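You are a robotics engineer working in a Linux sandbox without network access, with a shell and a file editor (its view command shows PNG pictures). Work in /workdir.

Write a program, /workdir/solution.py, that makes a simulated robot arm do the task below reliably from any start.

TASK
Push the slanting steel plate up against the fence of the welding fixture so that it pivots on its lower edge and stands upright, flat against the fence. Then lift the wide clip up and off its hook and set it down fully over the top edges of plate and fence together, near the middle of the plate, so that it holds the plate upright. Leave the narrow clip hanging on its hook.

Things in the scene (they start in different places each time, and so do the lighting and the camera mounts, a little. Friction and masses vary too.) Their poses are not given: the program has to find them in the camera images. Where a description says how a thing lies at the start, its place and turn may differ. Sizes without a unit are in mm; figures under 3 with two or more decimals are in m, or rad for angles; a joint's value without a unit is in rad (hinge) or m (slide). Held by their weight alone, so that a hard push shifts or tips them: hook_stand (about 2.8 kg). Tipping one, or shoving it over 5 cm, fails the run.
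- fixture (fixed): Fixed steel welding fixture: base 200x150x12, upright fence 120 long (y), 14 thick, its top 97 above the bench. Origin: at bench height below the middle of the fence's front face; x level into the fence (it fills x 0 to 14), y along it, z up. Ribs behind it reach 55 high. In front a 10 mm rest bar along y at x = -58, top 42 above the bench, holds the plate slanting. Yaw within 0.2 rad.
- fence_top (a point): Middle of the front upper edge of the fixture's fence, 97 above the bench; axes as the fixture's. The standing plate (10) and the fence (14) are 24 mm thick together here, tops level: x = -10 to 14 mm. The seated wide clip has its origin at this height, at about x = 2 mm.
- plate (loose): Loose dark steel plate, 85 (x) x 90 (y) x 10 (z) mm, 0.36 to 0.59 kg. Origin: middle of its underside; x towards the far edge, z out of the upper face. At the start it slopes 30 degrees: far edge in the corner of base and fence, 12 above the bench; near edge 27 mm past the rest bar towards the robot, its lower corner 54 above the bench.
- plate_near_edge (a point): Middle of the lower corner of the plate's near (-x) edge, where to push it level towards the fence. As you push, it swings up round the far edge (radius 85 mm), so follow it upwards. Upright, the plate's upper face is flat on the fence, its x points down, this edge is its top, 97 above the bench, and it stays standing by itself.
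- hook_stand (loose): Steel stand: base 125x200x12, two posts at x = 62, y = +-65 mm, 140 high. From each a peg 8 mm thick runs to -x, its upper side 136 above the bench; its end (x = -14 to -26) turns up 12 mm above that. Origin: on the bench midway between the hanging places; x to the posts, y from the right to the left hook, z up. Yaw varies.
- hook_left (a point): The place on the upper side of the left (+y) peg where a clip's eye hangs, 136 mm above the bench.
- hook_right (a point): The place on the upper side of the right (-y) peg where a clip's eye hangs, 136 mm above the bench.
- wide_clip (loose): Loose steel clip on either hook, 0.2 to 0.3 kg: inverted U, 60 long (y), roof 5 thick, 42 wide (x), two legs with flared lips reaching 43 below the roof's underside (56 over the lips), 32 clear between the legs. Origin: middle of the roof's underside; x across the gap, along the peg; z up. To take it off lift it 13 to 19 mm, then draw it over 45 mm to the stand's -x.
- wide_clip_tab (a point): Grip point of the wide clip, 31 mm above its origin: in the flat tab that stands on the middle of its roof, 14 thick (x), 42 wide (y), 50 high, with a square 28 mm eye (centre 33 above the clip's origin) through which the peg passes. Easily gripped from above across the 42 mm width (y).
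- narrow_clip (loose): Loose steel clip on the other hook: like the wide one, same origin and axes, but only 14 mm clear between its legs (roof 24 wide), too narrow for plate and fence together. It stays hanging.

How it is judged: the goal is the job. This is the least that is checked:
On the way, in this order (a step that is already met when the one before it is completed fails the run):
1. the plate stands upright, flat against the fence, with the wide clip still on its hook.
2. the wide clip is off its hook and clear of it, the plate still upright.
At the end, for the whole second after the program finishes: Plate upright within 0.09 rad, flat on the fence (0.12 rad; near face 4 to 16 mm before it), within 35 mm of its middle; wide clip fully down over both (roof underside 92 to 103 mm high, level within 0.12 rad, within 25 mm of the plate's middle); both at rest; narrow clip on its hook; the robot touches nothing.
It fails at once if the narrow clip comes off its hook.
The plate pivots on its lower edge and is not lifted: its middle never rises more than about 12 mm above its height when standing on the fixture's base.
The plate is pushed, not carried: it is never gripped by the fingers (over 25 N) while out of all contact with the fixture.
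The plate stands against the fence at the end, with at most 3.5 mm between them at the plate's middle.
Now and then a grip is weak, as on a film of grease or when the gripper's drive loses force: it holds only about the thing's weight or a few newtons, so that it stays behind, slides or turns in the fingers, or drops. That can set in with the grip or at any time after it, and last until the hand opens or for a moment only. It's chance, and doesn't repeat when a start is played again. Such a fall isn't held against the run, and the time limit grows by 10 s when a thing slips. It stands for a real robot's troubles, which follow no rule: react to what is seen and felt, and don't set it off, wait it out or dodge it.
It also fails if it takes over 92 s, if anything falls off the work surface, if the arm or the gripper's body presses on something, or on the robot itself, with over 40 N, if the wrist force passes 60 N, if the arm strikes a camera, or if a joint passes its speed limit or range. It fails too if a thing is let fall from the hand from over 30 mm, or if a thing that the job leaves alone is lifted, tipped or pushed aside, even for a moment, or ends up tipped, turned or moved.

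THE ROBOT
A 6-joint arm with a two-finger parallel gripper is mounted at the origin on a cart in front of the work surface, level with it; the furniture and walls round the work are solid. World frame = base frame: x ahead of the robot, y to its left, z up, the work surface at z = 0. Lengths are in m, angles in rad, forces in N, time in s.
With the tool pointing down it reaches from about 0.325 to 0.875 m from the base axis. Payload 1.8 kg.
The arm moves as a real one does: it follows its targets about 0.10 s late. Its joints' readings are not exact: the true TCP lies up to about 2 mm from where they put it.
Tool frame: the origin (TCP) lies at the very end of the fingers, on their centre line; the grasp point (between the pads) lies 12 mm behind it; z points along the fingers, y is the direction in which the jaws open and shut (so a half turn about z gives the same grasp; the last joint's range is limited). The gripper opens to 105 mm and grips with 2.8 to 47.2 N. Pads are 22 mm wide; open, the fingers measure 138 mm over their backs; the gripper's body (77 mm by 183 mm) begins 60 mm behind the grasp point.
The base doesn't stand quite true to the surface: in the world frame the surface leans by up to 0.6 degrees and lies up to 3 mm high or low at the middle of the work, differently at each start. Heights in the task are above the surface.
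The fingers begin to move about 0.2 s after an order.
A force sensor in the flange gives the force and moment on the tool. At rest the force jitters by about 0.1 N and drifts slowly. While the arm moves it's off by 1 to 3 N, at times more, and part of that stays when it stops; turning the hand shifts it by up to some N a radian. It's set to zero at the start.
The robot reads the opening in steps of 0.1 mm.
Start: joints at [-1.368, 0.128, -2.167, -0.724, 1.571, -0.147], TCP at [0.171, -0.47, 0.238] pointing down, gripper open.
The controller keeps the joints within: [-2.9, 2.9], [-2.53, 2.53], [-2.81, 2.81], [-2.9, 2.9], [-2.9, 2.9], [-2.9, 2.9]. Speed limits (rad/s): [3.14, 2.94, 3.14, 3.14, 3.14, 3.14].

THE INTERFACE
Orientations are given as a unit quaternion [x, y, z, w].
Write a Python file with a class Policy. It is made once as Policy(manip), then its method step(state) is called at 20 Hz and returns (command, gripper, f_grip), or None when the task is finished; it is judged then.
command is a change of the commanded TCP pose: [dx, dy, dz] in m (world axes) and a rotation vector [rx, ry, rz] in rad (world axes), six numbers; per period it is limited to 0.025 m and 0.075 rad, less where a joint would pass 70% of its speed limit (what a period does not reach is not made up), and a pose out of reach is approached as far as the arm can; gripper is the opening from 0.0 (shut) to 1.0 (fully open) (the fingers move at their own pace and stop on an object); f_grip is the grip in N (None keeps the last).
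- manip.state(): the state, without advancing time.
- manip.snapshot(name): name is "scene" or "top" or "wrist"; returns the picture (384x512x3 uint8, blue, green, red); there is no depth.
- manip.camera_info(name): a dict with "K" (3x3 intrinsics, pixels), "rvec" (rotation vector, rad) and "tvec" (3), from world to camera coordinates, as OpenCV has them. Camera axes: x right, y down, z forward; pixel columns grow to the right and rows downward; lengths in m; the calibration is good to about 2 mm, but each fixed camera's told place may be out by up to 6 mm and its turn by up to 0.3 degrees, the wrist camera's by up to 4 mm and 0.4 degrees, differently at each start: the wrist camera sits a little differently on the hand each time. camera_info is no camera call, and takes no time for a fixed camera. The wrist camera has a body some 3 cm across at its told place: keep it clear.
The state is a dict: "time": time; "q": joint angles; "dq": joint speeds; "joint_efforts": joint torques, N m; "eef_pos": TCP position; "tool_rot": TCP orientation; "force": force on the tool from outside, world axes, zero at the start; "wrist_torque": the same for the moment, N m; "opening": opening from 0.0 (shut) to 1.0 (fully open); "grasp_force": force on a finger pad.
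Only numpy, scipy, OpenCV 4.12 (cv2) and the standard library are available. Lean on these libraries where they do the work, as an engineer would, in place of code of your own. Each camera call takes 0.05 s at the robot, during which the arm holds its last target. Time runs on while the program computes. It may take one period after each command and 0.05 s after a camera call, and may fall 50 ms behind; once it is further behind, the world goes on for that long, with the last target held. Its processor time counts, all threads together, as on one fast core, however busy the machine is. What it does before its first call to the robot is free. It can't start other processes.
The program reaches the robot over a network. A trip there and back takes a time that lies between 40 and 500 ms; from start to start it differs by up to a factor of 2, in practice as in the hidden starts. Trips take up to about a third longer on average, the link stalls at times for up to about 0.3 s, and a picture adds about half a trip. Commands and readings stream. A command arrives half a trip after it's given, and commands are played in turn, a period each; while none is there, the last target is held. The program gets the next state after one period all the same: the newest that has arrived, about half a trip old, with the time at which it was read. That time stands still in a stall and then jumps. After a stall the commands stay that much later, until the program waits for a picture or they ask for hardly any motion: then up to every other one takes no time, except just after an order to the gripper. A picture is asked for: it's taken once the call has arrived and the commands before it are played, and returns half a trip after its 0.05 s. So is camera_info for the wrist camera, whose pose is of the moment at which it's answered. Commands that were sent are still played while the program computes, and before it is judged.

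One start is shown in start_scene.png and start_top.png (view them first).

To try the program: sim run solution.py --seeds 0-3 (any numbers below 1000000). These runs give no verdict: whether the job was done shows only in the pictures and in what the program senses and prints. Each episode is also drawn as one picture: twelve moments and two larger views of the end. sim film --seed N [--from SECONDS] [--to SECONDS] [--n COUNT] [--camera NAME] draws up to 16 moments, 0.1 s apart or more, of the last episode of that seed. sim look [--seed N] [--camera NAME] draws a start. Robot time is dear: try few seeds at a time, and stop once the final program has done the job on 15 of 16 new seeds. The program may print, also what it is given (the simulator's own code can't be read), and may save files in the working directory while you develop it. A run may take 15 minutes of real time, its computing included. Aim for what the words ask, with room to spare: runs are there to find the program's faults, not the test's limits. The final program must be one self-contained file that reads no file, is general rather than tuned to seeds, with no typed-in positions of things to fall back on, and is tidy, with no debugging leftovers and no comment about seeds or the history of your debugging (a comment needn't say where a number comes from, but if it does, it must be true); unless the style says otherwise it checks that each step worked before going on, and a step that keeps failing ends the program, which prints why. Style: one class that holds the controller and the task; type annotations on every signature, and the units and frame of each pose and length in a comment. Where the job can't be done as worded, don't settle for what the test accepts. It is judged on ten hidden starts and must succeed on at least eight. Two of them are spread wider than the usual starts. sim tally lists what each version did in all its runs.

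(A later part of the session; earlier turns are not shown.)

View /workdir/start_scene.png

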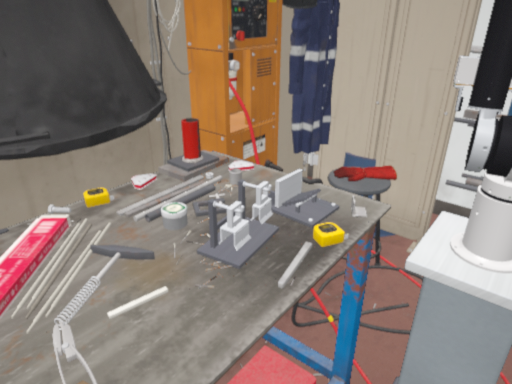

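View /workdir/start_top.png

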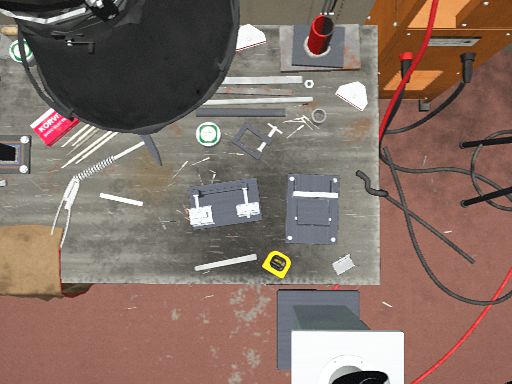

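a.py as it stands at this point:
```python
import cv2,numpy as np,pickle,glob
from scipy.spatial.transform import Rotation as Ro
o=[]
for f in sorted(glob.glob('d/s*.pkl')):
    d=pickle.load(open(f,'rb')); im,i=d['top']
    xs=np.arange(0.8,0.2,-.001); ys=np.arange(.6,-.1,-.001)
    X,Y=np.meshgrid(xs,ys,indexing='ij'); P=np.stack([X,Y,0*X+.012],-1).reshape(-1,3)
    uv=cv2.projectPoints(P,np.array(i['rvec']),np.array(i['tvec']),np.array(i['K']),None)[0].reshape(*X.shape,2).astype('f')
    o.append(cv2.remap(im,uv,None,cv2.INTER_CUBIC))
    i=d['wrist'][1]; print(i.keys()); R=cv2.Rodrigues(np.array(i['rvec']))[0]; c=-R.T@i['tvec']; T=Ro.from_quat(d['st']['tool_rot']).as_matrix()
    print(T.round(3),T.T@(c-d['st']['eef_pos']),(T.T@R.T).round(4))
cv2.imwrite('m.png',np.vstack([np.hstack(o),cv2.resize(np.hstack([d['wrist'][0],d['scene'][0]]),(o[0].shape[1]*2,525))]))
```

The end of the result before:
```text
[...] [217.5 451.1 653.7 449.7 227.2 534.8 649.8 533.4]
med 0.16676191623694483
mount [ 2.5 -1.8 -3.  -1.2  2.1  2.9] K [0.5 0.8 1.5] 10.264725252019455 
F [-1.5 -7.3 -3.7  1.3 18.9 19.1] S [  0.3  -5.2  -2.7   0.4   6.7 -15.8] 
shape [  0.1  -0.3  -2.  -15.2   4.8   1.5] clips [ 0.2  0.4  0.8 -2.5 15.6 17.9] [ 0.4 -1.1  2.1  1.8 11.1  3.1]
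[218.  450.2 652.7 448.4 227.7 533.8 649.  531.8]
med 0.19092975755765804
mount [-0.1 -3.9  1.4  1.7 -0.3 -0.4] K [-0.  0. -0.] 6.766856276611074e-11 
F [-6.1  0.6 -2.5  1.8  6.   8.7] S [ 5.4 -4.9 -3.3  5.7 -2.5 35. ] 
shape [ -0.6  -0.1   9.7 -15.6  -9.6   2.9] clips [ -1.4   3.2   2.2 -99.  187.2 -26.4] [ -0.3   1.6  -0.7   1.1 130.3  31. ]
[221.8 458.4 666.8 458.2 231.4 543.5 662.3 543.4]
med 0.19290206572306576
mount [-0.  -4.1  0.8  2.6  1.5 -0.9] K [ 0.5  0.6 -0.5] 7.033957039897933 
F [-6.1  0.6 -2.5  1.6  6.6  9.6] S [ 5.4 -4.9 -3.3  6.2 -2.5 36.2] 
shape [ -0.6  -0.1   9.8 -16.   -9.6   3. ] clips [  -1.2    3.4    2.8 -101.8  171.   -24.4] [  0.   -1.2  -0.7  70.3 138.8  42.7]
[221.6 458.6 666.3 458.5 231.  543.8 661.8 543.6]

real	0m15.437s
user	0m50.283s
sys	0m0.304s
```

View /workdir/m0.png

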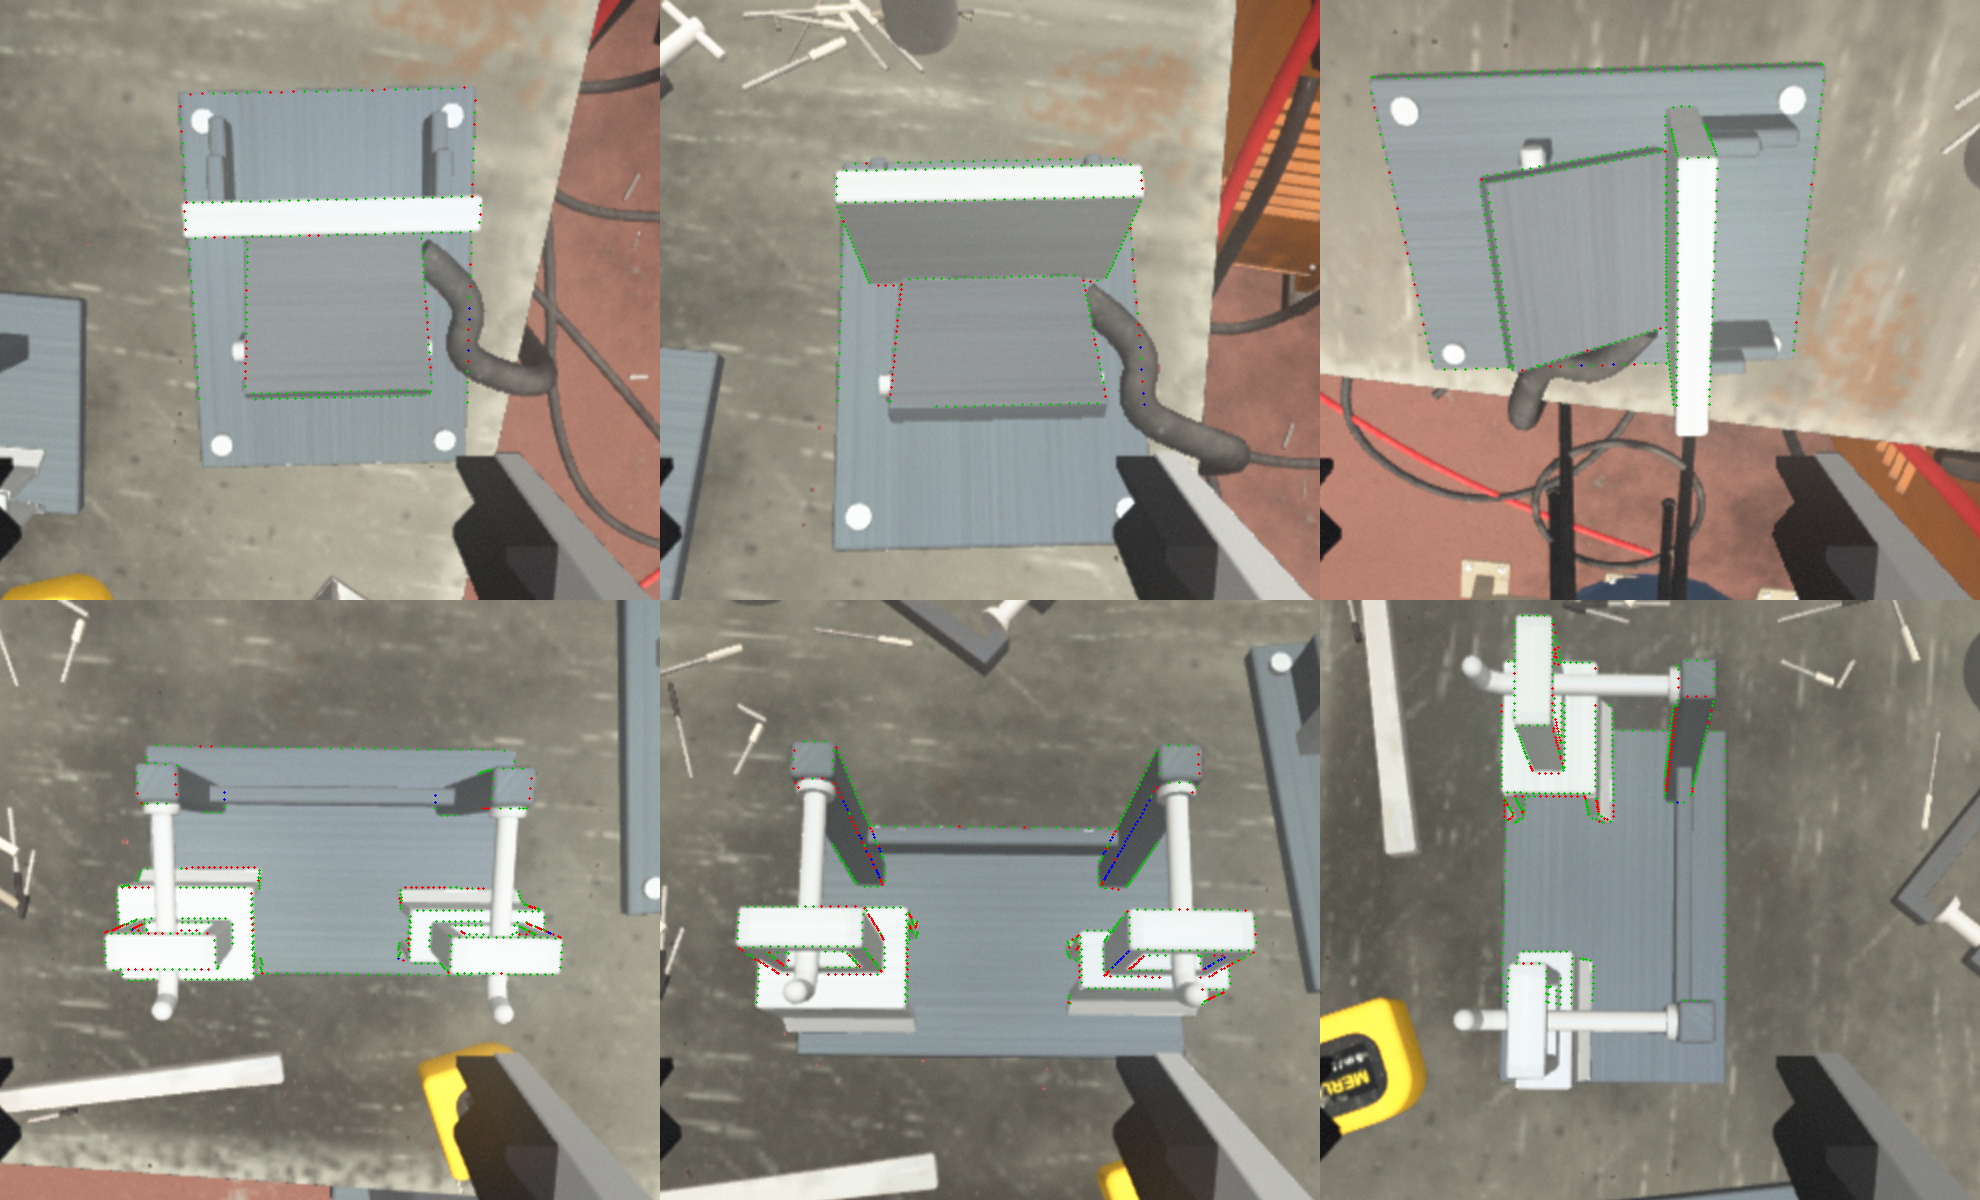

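```bash
cd /workdir; cat > part1.py <<'E'
"""Stand the plate up against the fence and secure it with the wide clip.

Lengths are in m, angles in rad, forces in N and times in s; only box() takes mm.
A pose is a 4x4 matrix from a thing's own frame to the world (robot base) frame,
unless its comment names other frames. The things' frames are those of the task,
except the plate's, whose origin is the middle of the lower corner of its far edge.

The top camera finds fixture and stand roughly. Box models are then fitted to the
edges in wrist pictures, after the same fit on the finger pads has corrected the
wrist camera's mount.
"""
import itertools
from types import SimpleNamespace
from typing import Any, Generator, Optional, Sequence

import cv2
import numpy as np
from numpy.linalg import inv, norm
from numpy.typing import ArrayLike
from scipy.optimize import least_squares
from scipy.spatial.transform import Rotation, Slerp

Array = np.ndarray
Box = tuple[Array, Array]  # pose of the centre, half sizes (m)
Shape = SimpleNamespace  # boxes, and points (m) on their edges with the edges' directions; own frame
View = SimpleNamespace  # image, edge maps, intrinsics K (px), camera pose, the hand's boxes (world)
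Command = tuple[Array, float, float]  # TCP step (m, rad, world axes), opening (0 to 1), grip (N)
Steps = Generator[Command, None, Any]


# ---------------------------------------------------------------- geometry

def pose(xyz: ArrayLike = (0, 0, 0), rotvec: ArrayLike = (0, 0, 0)) -> Array:
    """Pose from a position (m) and a rotation vector (rad), both in the parent frame."""
    matrix = np.eye(4)
    matrix[:3, :3] = cv2.Rodrigues(np.array(rotvec, float))[0]
    matrix[:3, 3] = xyz
    return matrix


def apply(frame: Array, points: ArrayLike) -> Array:
    """Points (m) given in `frame`, expressed in its parent."""
    return np.asarray(points) @ frame[:3, :3].T + frame[:3, 3]


def shifted(frame: Array, offset: ArrayLike) -> Array:
    """`frame` moved by `offset` (m, parent axes)."""
    return pose(offset) @ frame


def rotvec_of(frame: Array) -> Array:
    """Rotation vector (rad) of `frame` in its parent."""
    return Rotation.from_matrix(frame[:3, :3]).as_rotvec()


def grid(reach: ArrayLike, step: float) -> Array:
    """All offsets `step` apart within +-`reach` on each axis, in the unit of both."""
    counts = np.round(np.asarray(reach) / step)
    axes = [np.arange(-n, n + 1) * step for n in counts]
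    return np.stack(np.meshgrid(*axes, indexing="ij"), -1).reshape(-1, len(axes))


def box(x: ArrayLike, y: ArrayLike, z: ArrayLike, pitch: float = 0.0) -> Box:
    """Box between bounds in mm, turned by `pitch` (rad) about y through its centre."""
    bounds = np.array([x, y, z]) / 1000
    return pose(bounds.mean(1), (0, pitch, 0)), np.ptp(bounds, axis=1) / 2


def placed(boxes: Sequence[Box], frame: Array) -> list[Box]:
    """Boxes given in `frame`, expressed in its parent."""
    return [(frame @ centre, half) for centre, half in boxes]


def inside(boxes: Sequence[Box], points: Array, margin: float = 0.0) -> Array:
    """Which points (m, the boxes' parent frame) lie in a box grown by `margin` (m)."""
    return np.any([(np.abs(apply(inv(centre), points)) < half + margin).all(1)
                   for centre, half in boxes], axis=0)


def hidden(boxes: Sequence[Box], eye: Array, points: Array) -> Array:
    """Which points a box hides from `eye` (all in m, in one frame)."""
    result = np.zeros(len(points), bool)
    for centre, half in boxes:
        start = ((eye - centre[:3, 3]) @ centre[:3, :3])[:, None]
        ray = centre[:3, :3].T @ (points - eye).T + 1e-12
        size = half[:, None] - 1e-4
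        low, high = (-size - start) / ray, (size - start) / ray
        enter, leave = np.minimum(low, high).max(0), np.maximum(low, high).min(0)
        result |= (enter < leave) & (enter < 1) & (leave > 0)
    return result


def make_shape(boxes: Sequence[Box], spacing: float, screens: Sequence[Box] = ()) -> Shape:
    """Sample the edges of a union of boxes every `spacing` (m); `screens` only hide things."""
    points, directions = [], []
    corners = list(itertools.product((-1, 1), repeat=2))
    for (centre, half), axis, corner in itertools.product(boxes, range(3), corners):
        across = [(axis + 1) % 3, (axis + 2) % 3]
        count = int(2 * half[axis] / spacing)
        local = np.zeros((count, 3))
        local[:, axis] = np.linspace(-half[axis], half[axis], count + 2)[1:-1]
        local[:, across] = half[across] * corner
        edge = apply(centre, local)
        # Round a true edge one or three quadrants are solid; two make a flat seam.
        solid = sum(inside(boxes, edge + 3e-4 * centre[:3, across] @ side).astype(int) for side in corners)
        points.append(edge[solid % 2 == 1])
        directions.append(np.tile(centre[:3, axis], (len(points[-1]), 1)))
    return Shape(boxes=[*boxes, *screens], points=np.vstack(points), directions=np.vstack(directions))


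def make_clip(gap: float) -> Shape:
    """A clip with `gap` (m) clear between its legs."""
    leg = 500 * gap  # mm from the middle to the inside of a leg
    boxes = [box((-leg - 5, leg + 5), (-30, 30), (0, 5)),
             box((-7, 7), (-21, 21), (5, 19)), box((-7, 7), (-21, 21), (47, 55))]
    for s in SIDES:
        boxes += [box((-7, 7), (14 * s, 21 * s), (19, 47)),
                  box((s * leg, s * (leg + 5)), (-30, 30), (-30, 0)),
                  box((s * (leg + 3.6), s * (leg + 8.6)), (-30, 30), (-42.7, -28.7), -0.55 * s)]
    return make_shape(boxes, 0.003)


def hand_boxes(gap: float) -> list[Box]:
    """Fingers, `gap` (m) apart, and the gripper's body, in the tool frame."""
    inner = 500 * gap  # mm from the centre line to a pad
    fingers = [box((-13, 13), (s * (inner - 1), s * (inner + 18)), (-72, 1)) for s in SIDES]
    return fingers + [box((-14, 14), (-92, 92), (-74, -60)), box((-14, 14), (-92, 92), (-85, -72))]


SIDES = (-1, 1)
WIDE_CLIP, NARROW_CLIP = make_clip(0.032), make_clip(0.014)
PLATE = make_shape([box((-85, 0), (-45, 45), (0, 10))], 0.003)
FIXTURE = make_shape([box((0, 14), (-60, 60), (12, 97)), box((-130, 70), (-75, 75), (0, 12))], 0.004,
                     [box((14, 54), (47 * s, 55 * s), (12, 55)) for s in SIDES]
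                     + [box((-63, -53), (-50, 50), (32, 41))])
STAND = make_shape([box((-35, 90), (-100, 100), (0, 12))]
                   + [box((54, 70), (57 * s, 73 * s), (12, 140)) for s in SIDES], 0.004,
                   [box((-18, 54), (60 * s, 70 * s), (128, 136)) for s in SIDES]
                   + [box((-31, -16), (60 * s, 70 * s), (130, 148)) for s in SIDES]
                   + [box((57, 67), (-57, 57), (55, 75))])
PADS = make_shape([box((-10.5, 10.5), (53 * s, 62 * s), (-40, 0)) for s in SIDES], 0.001)  # fully open


# ---------------------------------------------------------------- vision

BINS = 8  # edge directions told apart in the edge maps


def make_view(image: Array, intrinsics: Array, camera: Array, hand: Sequence[Box]) -> View:
    """Prepare a picture taken from pose `camera`, partly hidden by the boxes `hand` (same frame)."""
    image = image.astype(np.float32)
    grey = cv2.GaussianBlur(cv2.cvtColor(image, cv2.COLOR_BGR2GRAY), (0, 0), 0.7)
    down, right = np.gradient(grey)
    slopes = np.array([np.abs(right * float(np.cos(a)) + down * float(np.sin(a)))
                       for a in np.arange(BINS) * np.pi / BINS])
    excess = np.maximum(slopes - np.roll(slopes, BINS // 2, axis=0), 0)
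    edges = np.array([cv2.GaussianBlur(e / (e + 8), (0, 0), 1.2) for e in excess])
    return View(image=image, edges=edges, K=intrinsics, camera=camera, hand=list(hand))


def project(intrinsics: Array, camera: Array, points: Array) -> Array:
    """Pixels (column, row) of points (m) that are given in the parent frame of pose `camera`."""
    rays = (points - camera[:3, 3]) @ (camera[:3, :3] @ intrinsics.T)
    return rays[..., :2] / rays[..., 2:]


def visible_edges(view: View, shape: Shape, frame: Array, others: Sequence[Box]) -> tuple[Array, Array, Array]:
    """Edge points (m, own frame) of a shape at `frame` that show, their pixels and image normals."""
    world = apply(frame, shape.points)
    pixels = project(view.K, view.camera, world)
    along = project(view.K, view.camera, apply(frame, shape.points + 1e-3 * shape.directions)) - pixels
    length = norm(along, axis=1)
    seen = (length > 0.35) & (pixels > 4).all(1) & (pixels < np.array(view.image.shape[1::-1]) - 5).all(1)
    seen &= ~hidden([*placed(shape.boxes, frame), *others, *view.hand], view.camera[:3, 3], world)
    return shape.points[seen], pixels[seen], along[seen, ::-1] * (1, -1) / length[seen, None]


def nearest_edges(image: Array, pixels: Array, normals: Array, reach: float) -> tuple[Array, Array]:
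    """Distance (px) along each normal to the best image edge within `reach` (px), and its weight."""
    if not len(pixels):
        return np.zeros(0), np.zeros(0)
    steps = np.arange(-reach - 1, reach + 1.1, 0.5)
    probes = pixels[:, None] + steps[:, None] * normals[:, None]
    profile = cv2.remap(image, probes.astype(np.float32), None, cv2.INTER_CUBIC, borderMode=cv2.BORDER_REPLICATE)
    slope = norm(profile[:, 2:] - profile[:, :-2], axis=2)
    steps, before, at, after = steps[2:-2], slope[:, :-2], slope[:, 1:-1], slope[:, 2:]
    merit = ((at >= before) & (at > after) & (at > 7)) * at / (at + 20) * np.exp(-(steps / reach) ** 2)
    best = np.arange(len(pixels)), merit.argmax(1)
    subpixel = 0.25 * (before - after)[best] / np.minimum((before - 2 * at + after)[best], -1e-6)
    found = merit[best] > 0
    return np.where(found, steps[best[1]] + subpixel, reach), found * np.minimum(at[best] / 30, 1)


def best_shift(views: Sequence[View], shape: Shape, frame: Array, offsets: Array,
               others: Sequence[Box]) -> tuple[float, Array]:
    """Edge score and pose of the best of the shifts `offsets` (m, parent axes) of a shape at `frame`."""
    total, count = np.zeros(len(offsets)), 0
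    for view in views:
        points, _, normals = visible_edges(view, shape, frame, others)
        stride = len(points) // 120 + 1
        points, normals = points[::stride], normals[::stride]
        bins = np.round(np.arctan2(normals[:, 1], normals[:, 0]) * BINS / np.pi).astype(int) % BINS
        pixels = np.rint(project(view.K, view.camera, apply(frame, points) + offsets[:, None])).astype(int)
        index = np.ravel_multi_index((bins, pixels[..., 1], pixels[..., 0]), view.edges.shape, mode="clip")
        total += view.edges.take(index).sum(1)
        count += len(points)
    return total.max() / max(count, 40), shifted(frame, offsets[total.argmax()])


def refine(views: Sequence[View], shape: Shape, guess: Array, spread: ArrayLike,
           others: Sequence[Box]) -> tuple[float, Array]:
    """Fit a shape's edges to the pictures; returns the share of them that match, and the pose.

    `spread` is the expected error of `guess` along (m) and about (rad) the shape's own axes.
    """
    def frame_at(x: Array) -> Array:
        return guess @ pose(*np.split(x * spread, 2))

    def residuals(x: Array) -> Array:
        frame = frame_at(x)
        return np.concatenate([((project(view.K, view.camera, apply(frame, points)) - goals) * pull).sum(1)
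                               for view, points, goals, pull in matches] + [x])

    x = np.zeros(6)
    for reach in (5, 4, 3, 2, 2, 2):
        matches, distances = [], []
        for view in views:
            points, pixels, normals = visible_edges(view, shape, frame_at(x), others)
            distance, weight = nearest_edges(view.image, pixels, normals, reach)
            weight = weight / np.hypot(1, 2.5 * distance / reach)
            matches.append((view, points, pixels + distance[:, None] * normals, weight[:, None] * normals))
            distances.extend(distance)
        x = least_squares(residuals, x, method="lm", ftol=1e-3).x
    return np.sum(np.abs(distances) < 1) / max(len(distances), 40), frame_at(x)


def locate(views: Sequence[View], shape: Shape, guesses: Sequence[Array], offsets: Array, spread: ArrayLike,
           others: Sequence[Box] = (), keep: int = 1) -> tuple[float, Array]:
    """Try all guessed poses at all `offsets` (m, parent axes) and refine the `keep` best; see refine()."""
    ranked = sorted((best_shift(views, shape, guess, offsets, others) for guess in guesses), key=lambda r: -r[0])
    return max((refine(views, shape, frame, spread, others) for _, frame in ranked[:keep]), key=lambda r: r[0])


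def find_base(image: Array, info: dict, base: Box, bright: Array) -> tuple[float, Array]:
    """Score and rough pose of a thing on the bench in the top picture.

    It is told by the outline of its `base` and by its `bright` points (m, own frame).
    """
    cell, border = 0.003, 55  # m, cells
    xs, ys = np.arange(0.15, 0.95, cell), np.arange(-0.35, 0.8, cell)  # world, the bench within reach
    level = np.stack(np.meshgrid(xs, ys, 0.0, indexing="ij"), -1)[:, :, 0]
    camera = inv(pose(info["tvec"], info["rvec"]))

    def from_above(picture: Array, height: float) -> Array:
        pixels = project(np.array(info["K"]), camera, level + (0, 0, height)).astype(np.float32)
        return cv2.remap(picture, pixels, None, cv2.INTER_LINEAR, borderMode=cv2.BORDER_REPLICATE)

    def seen_at(chart: Array, offset: Array) -> Array:
        row, column = np.round(offset[:2] / cell).astype(int) + border
        return chart[row:row + len(xs) - 2 * border, column:column + len(ys) - 2 * border]

    smooth = cv2.GaussianBlur(image.astype(np.float32), (0, 0), 0.8)
    centre, half = base
    slopes = np.array(np.gradient(from_above(np.log(smooth + 10), 2 * half[2]), axis=(0, 1)))
    slopes = np.ascontiguousarray(slopes.transpose(0, 3, 1, 2))
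    white = {z: np.clip((from_above(smooth.min(2), z) - 130) / 70, 0, 1) for z in set(bright[:, 2])}
    rim = np.array([(s, t, 0) for s in SIDES for t in np.linspace(-0.85, 0.85, 12)])
    results = []
    for yaw in np.arange(-0.8, 0.81, 0.04):
        turn = pose(rotvec=(0, 0, yaw))
        edge_x, edge_y = (np.minimum(np.abs(float(a) * slopes[0] + float(b) * slopes[1]).max(0) / 0.08, 1)
                          for a, b in turn[:2, :2].T)
        edge = edge_x - edge_y
        outline = (sum(seen_at(edge, p) for p in apply(turn @ centre, rim * half))
                   - sum(seen_at(edge, p) for p in apply(turn @ centre, rim[:, [1, 0, 2]] * half)))
        shine = sum(seen_at(white[p[2]], apply(turn, p)) for p in bright)
        score = outline / (2 * len(rim)) + 0.6 * shine / len(bright)
        row, column = np.unravel_index(score.argmax(), score.shape)
        results.append((float(score.max()), shifted(turn, (xs[row + border], ys[column + border], 0))))
    return max(results, key=lambda r: r[0])


E
cat > pads.py <<'E'
from part1 import *
import glob,pickle,time
np.set_printoptions(precision=2,suppress=True,linewidth=150)
d=pickle.load(open(sorted(glob.glob('d/s*'))[0],'rb'));i=d['wrist'][1];st=d['st'];K=np.array(i['K'])
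C0=inv(pose(st['eef_pos'],Rotation.from_quat(st['tool_rot']).as_rotvec()))@inv(pose(i['tvec'],i['rvec']))
ims=[pickle.load(open(f,'rb'))['wrist'][0] for f in sorted(glob.glob('d/s*'))]+[cv2.imread(f) for f in sorted(glob.glob('w/look*'))]
import sys
if len(sys.argv)>1:
    a,b,c,e=map(float,sys.argv[1:]);PADS=make_shape([box((-a,a),(b*s,c*s),(-e,0)) for s in SIDES],.001)
R=[];o=[]
for im in ims:
    v=make_view(im,K,C0,[]);q,T=locate([v],PADS,[pose()],grid([.005]*3,.001),[.002]*3+[.004]*3)
    R.append(np.r_[q,T[:3,3]*1e3,rotvec_of(T)*1e3])
    b=cv2.resize(im,None,fx=4,fy=4,interpolation=cv2.INTER_CUBIC)
    for p in visible_edges(v,PADS,T,[])[1]: cv2.circle(b,tuple(np.round(p*4+1.5).astype(int)),1,(0,255,0),-1)
    o.append(b[820:1400,:1700])
R=np.array(R);print(R[:6],R.mean(0),R.std(0),R.min(0),R.max(0),sep='\n');cv2.imwrite('m.png',np.vstack(o[:2]))
E
time python3 pads.py
```

View /workdir/m.png

```text
[[ 0.73 -3.15 -2.52 -5.88  1.62 -0.69 -0.97]
 [ 0.72 -3.83  1.44 -6.44  4.46 -1.39 -2.06]
 [ 0.76 -3.3   0.48 -6.38 -0.02 -1.12 -3.03]
 [ 0.62  0.05 -0.36  3.03 -1.53  1.57  0.07]
 [ 0.67 -3.21  1.98 -4.92 -0.46 -1.43  1.76]
 [ 0.64 -3.48 -0.87 -6.08 -0.77  1.57  1.12]]
[ 0.69 -1.53  0.14 -4.22  0.29  0.66  0.39]
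[0.06 1.97 1.87 2.54 2.02 1.7  3.15]
[ 0.55 -5.46 -4.64 -7.03 -4.2  -3.07 -8.88]
[0.8  2.34 3.89 3.03 4.58 5.07 5.63]

real	0m4.524s
user	0m4.548s
sys	0m0.613s
```

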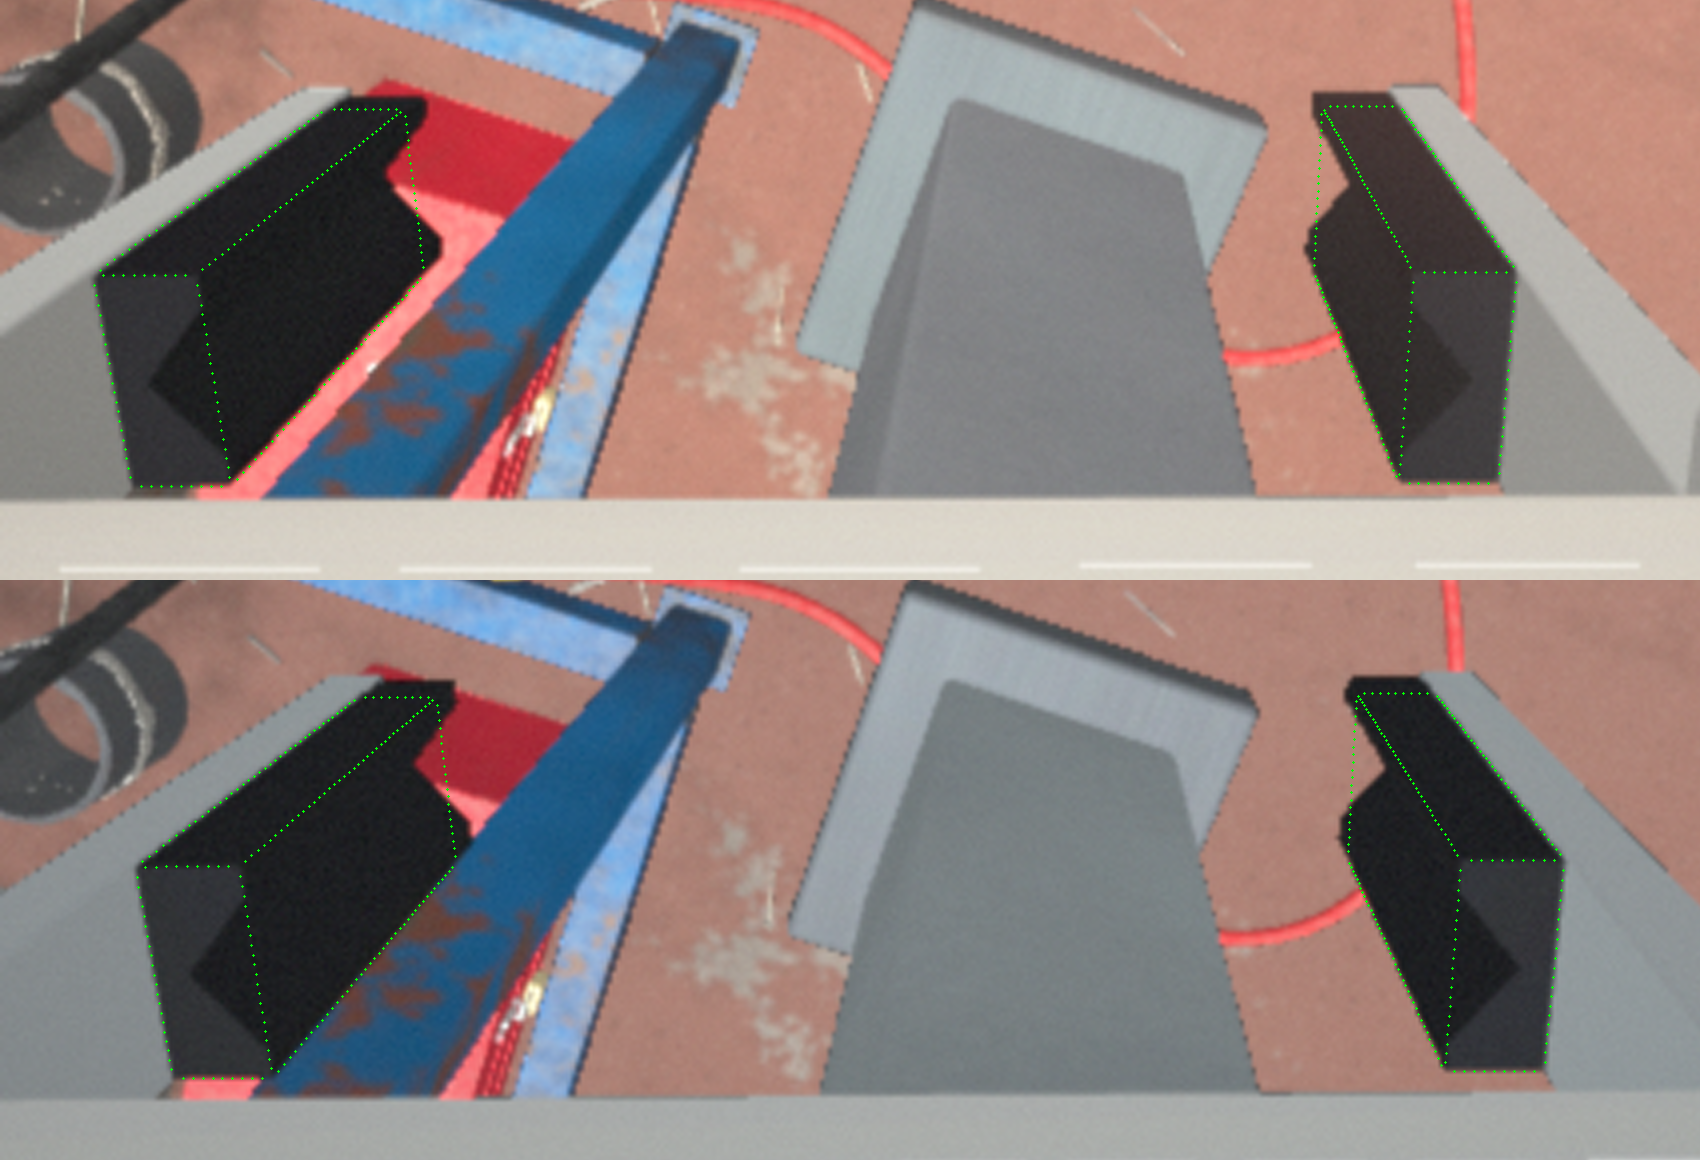

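```bash
cd /workdir; export OPENBLAS_NUM_THREADS=1; for a in "10.5 53 62 44" "10.5 53 62 46" "10 52.5 61.5 45" "10.5 52.5 61.5 45" "11 52.5 62 45" "11 53 62.5 45" "10.5 53 62.5 45" "10.5 52.5 62 45"; do (echo "$a
$(python3 pads.py $a | sed -n '1,2p;7,10p')") & done; wait;  python3 pads.py 10.5 52.5 62 45 >/dev/null
```

View /workdir/m.png

```text
10.5 52.5 61.5 45
[[ 0.77 -2.71 -2.36 -1.78  2.05 -3.68 -0.87]
 [ 0.76 -3.28  1.55 -2.33  4.86 -1.54 -1.94]
[ 0.74 -1.09  0.33 -0.7   0.58 -0.96  1.19]
[0.05 1.94 1.81 1.59 1.89 1.96 2.92]
[ 0.63 -4.98 -4.44 -2.93 -3.31 -5.24 -4.51]
[0.83 2.7  4.03 2.89 4.86 2.38 6.33]
11 53 62.5 45
[[ 0.57 -4.08 -2.72  0.01  5.89 -1.86 -2.66]
 [ 0.46 -4.46  1.29 -0.61  2.59 -0.36 -1.03]
[ 0.55 -2.39  0.05  1.06  0.9   0.3   0.58]
[0.07 1.94 1.84 1.62 1.8  2.14 2.75]
[ 0.4  -6.29 -4.77 -1.23 -2.56 -6.29 -4.08]
[0.68 1.36 3.79 4.72 5.89 3.82 5.23]
10.5 53 62.5 45
[[ 0.78 -3.52 -2.65 -0.17  0.96 -0.13 -1.51]
 [ 0.73 -4.09  1.31 -0.73  3.28  1.59 -2.71]
[ 0.73 -1.88  0.07  0.99 -0.05  1.43  0.72]
[0.05 1.97 1.85 1.63 1.75 1.74 2.92]
[ 0.62 -5.82 -4.78 -1.3  -3.82 -3.14 -5.2 ]
[0.85 1.96 3.82 4.69 3.6  4.35 6.05]
10.5 53 62 44
[[ 0.78 -3.09 -2.54 -1.86  1.31  0.7  -1.54]
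 [ 0.72 -3.75  1.41 -2.41  4.12  0.69 -2.45]
[ 0.74 -1.47  0.17 -0.73 -0.09  2.25  0.72]
[0.04 1.95 1.83 1.61 1.93 1.64 2.86]
[ 0.64 -5.4  -4.68 -2.99 -4.49 -1.28 -5.16]
[0.83 2.34 3.91 2.94 4.48 5.15 5.75]
10.5 52.5 62 45
[[ 0.66 -3.09 -2.49 -1.    1.76 -1.62 -1.22]
 [ 0.68 -3.63  1.44 -1.57  3.55  0.47 -2.36]
[ 0.65 -1.47  0.22  0.12  0.11  0.12  0.73]
[0.07 1.96 1.83 1.61 1.52 1.65 2.98]
[ 0.52 -5.37 -4.59 -2.15 -3.82 -3.13 -5.02]
[0.83 2.33 3.93 3.76 3.55 3.11 6.05]
11 52.5 62 45
[[ 0.49 -3.57 -2.53 -0.84  2.54 -3.99 -0.83]
 [ 0.54 -4.18  1.46 -1.55  0.49 -1.2  -2.2 ]
[ 0.55 -2.04  0.21  0.15  0.34 -0.44  0.36]
[0.05 1.93 1.82 1.61 2.03 1.97 2.61]
[ 0.44 -5.96 -4.56 -2.11 -3.94 -4.99 -4.07]
[0.65 1.71 3.88 3.79 5.08 3.1  5.3 ]
10.5 53 62 46
[[ 0.76 -3.27 -2.53  0.07  2.32 -3.66 -0.36]
 [ 0.75 -3.89  1.41 -0.48  4.8  -2.8  -1.73]
[ 0.74 -1.64  0.17  1.18  0.66 -1.91  1.43]
[0.04 1.96 1.83 1.6  1.88 1.72 2.87]
[ 0.64 -5.6  -4.64 -1.07 -3.57 -6.01 -4.46]
[0.84 2.17 3.91 4.81 4.85 1.03 6.26]
10 52.5 61.5 45
[[ 0.74 -2.44 -2.31 -1.87  0.81  0.14 -1.1 ]
 [ 0.69 -3.03  1.59 -2.45  2.95  0.67 -1.67]
[ 0.72 -0.81  0.32 -0.7   0.3  -0.32  0.83]
[0.05 1.94 1.81 1.63 1.71 2.04 2.72]
[ 0.63 -4.72 -4.45 -3.02 -3.71 -5.75 -4.6 ]
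[0.84 2.96 4.01 2.99 4.82 4.55 5.7 ]
```

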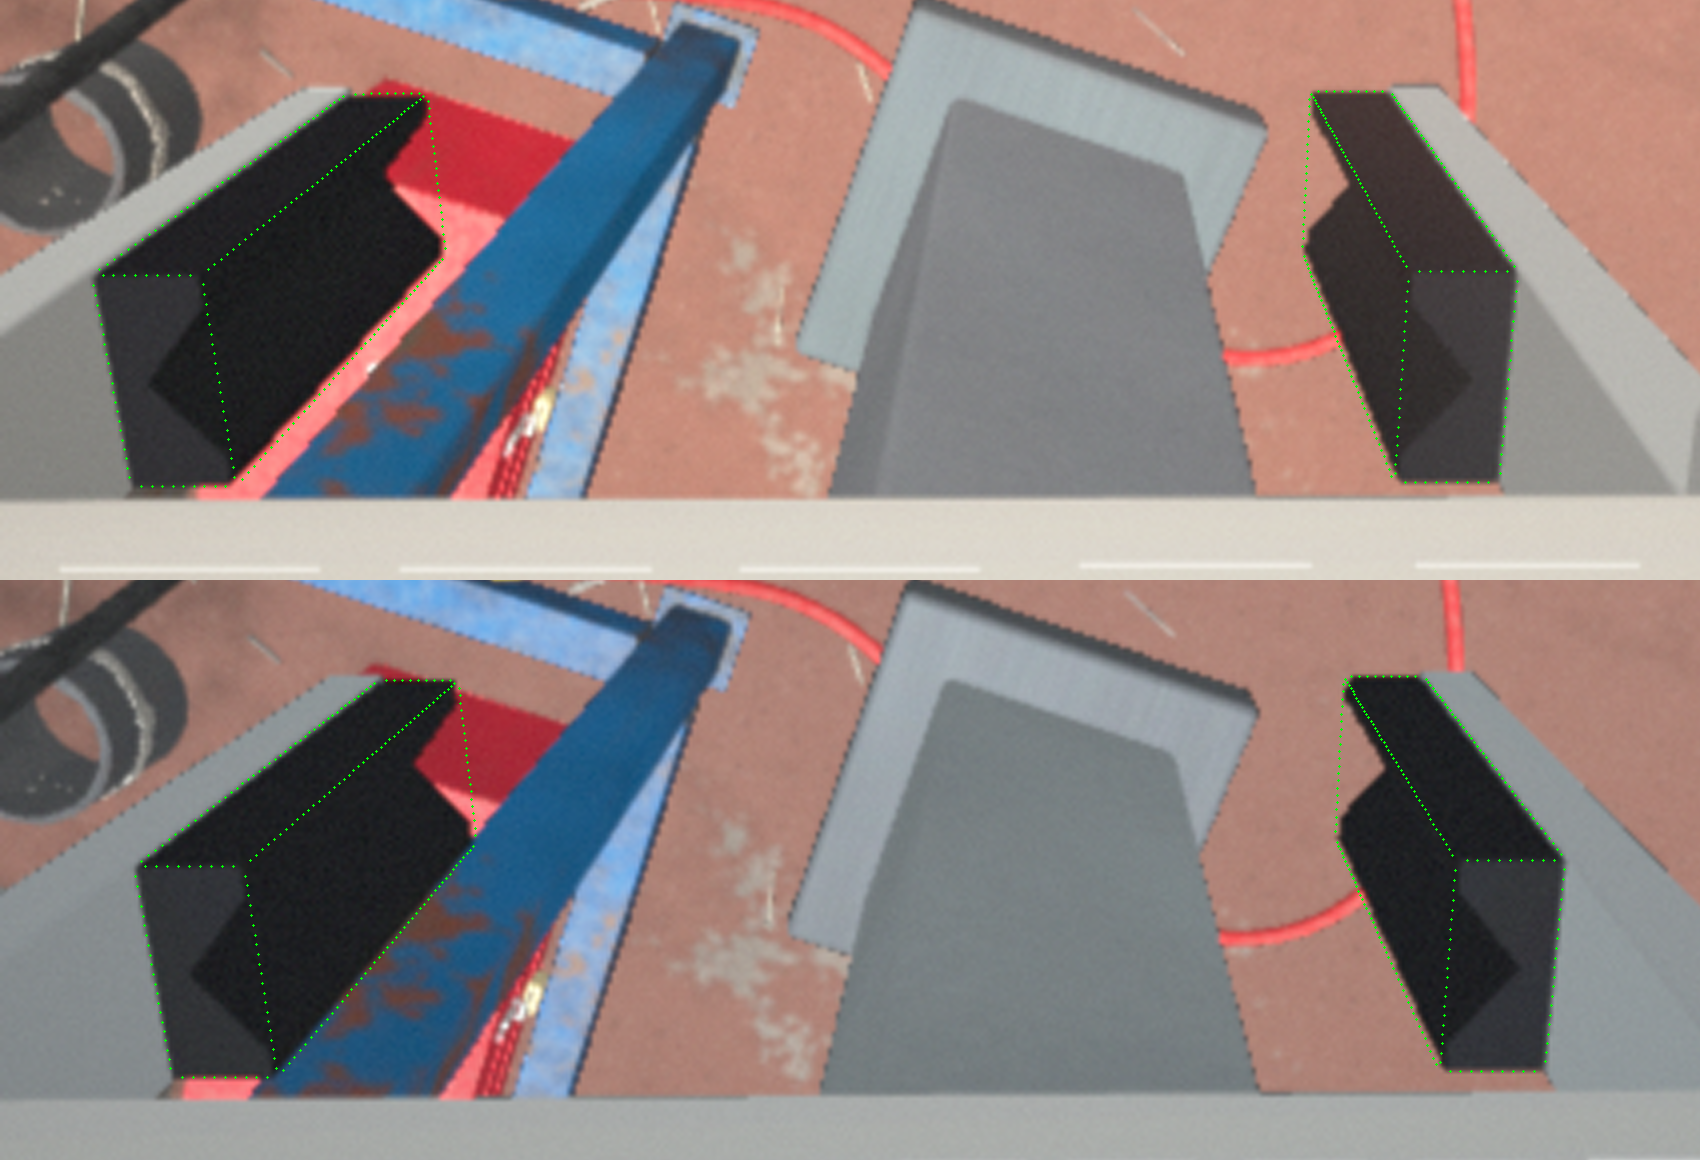

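```bash
cd /workdir; export OPENBLAS_NUM_THREADS=1; cat > kin.py <<'E'
from part1 import *
import glob,pickle
np.set_printoptions(precision=4,suppress=True,linewidth=150)
S=[v[2] for f in glob.glob('d/v*') for v in pickle.load(open(f,'rb'))['V']]+[pickle.load(open(glob.glob('d/s*')[0],'rb'))['st']]
Q=np.array([s['q'] for s in S]);P=np.array([s['eef_pos'] for s in S]);R=Rotation.from_quat([s['tool_rot'] for s in S])
E=np.eye(3);out=[]
for s2,a5,s5,a6,s6 in itertools.product((1,-1),(0,2),(1,-1),(0,1,2),(1,-1)):
    ax=np.array([E[2],s2*E[1],-s2*E[1],s2*E[1],s5*E[a5],s6*E[a6]]);Rs=[Rotation.identity(len(Q))]
    for j in range(6): Rs.append(Rs[-1]*Rotation.from_rotvec(Q[:,j:j+1]*ax[j]))
    t=Rs[-1].inv()*R;e=(t*t.mean().inv()).magnitude().max()
    if e<.02:
        A=np.concatenate([r.as_matrix() for r in Rs[1:]],2).reshape(-1,18);x=np.linalg.lstsq(A,P.ravel(),rcond=1e-6)[0]
        print(e,ax,t.mean().as_matrix(),x.reshape(6,3),np.abs(A@x-P.ravel()).max(),sep='\n')
E
python3 kin.py
```

```text
6.106226635438361e-16
[[ 0.  0.  1.]
 [ 0.  1.  0.]
 [-0. -1. -0.]
 [ 0.  1.  0.]
 [ 0.  0.  1.]
 [-0. -1. -0.]]
[[-0. -1. -0.]
 [ 0.  0. -1.]
 [ 1. -0.  0.]]
[[-0.      0.0183  0.277 ]
 [-0.      0.0183  0.3937]
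 [-0.      0.0183  0.3212]
 [-0.      0.0183  0.1019]
 [ 0.     -0.1081  0.1019]
 [ 0.     -0.1081  0.    ]]
5.551115123125783e-16
```

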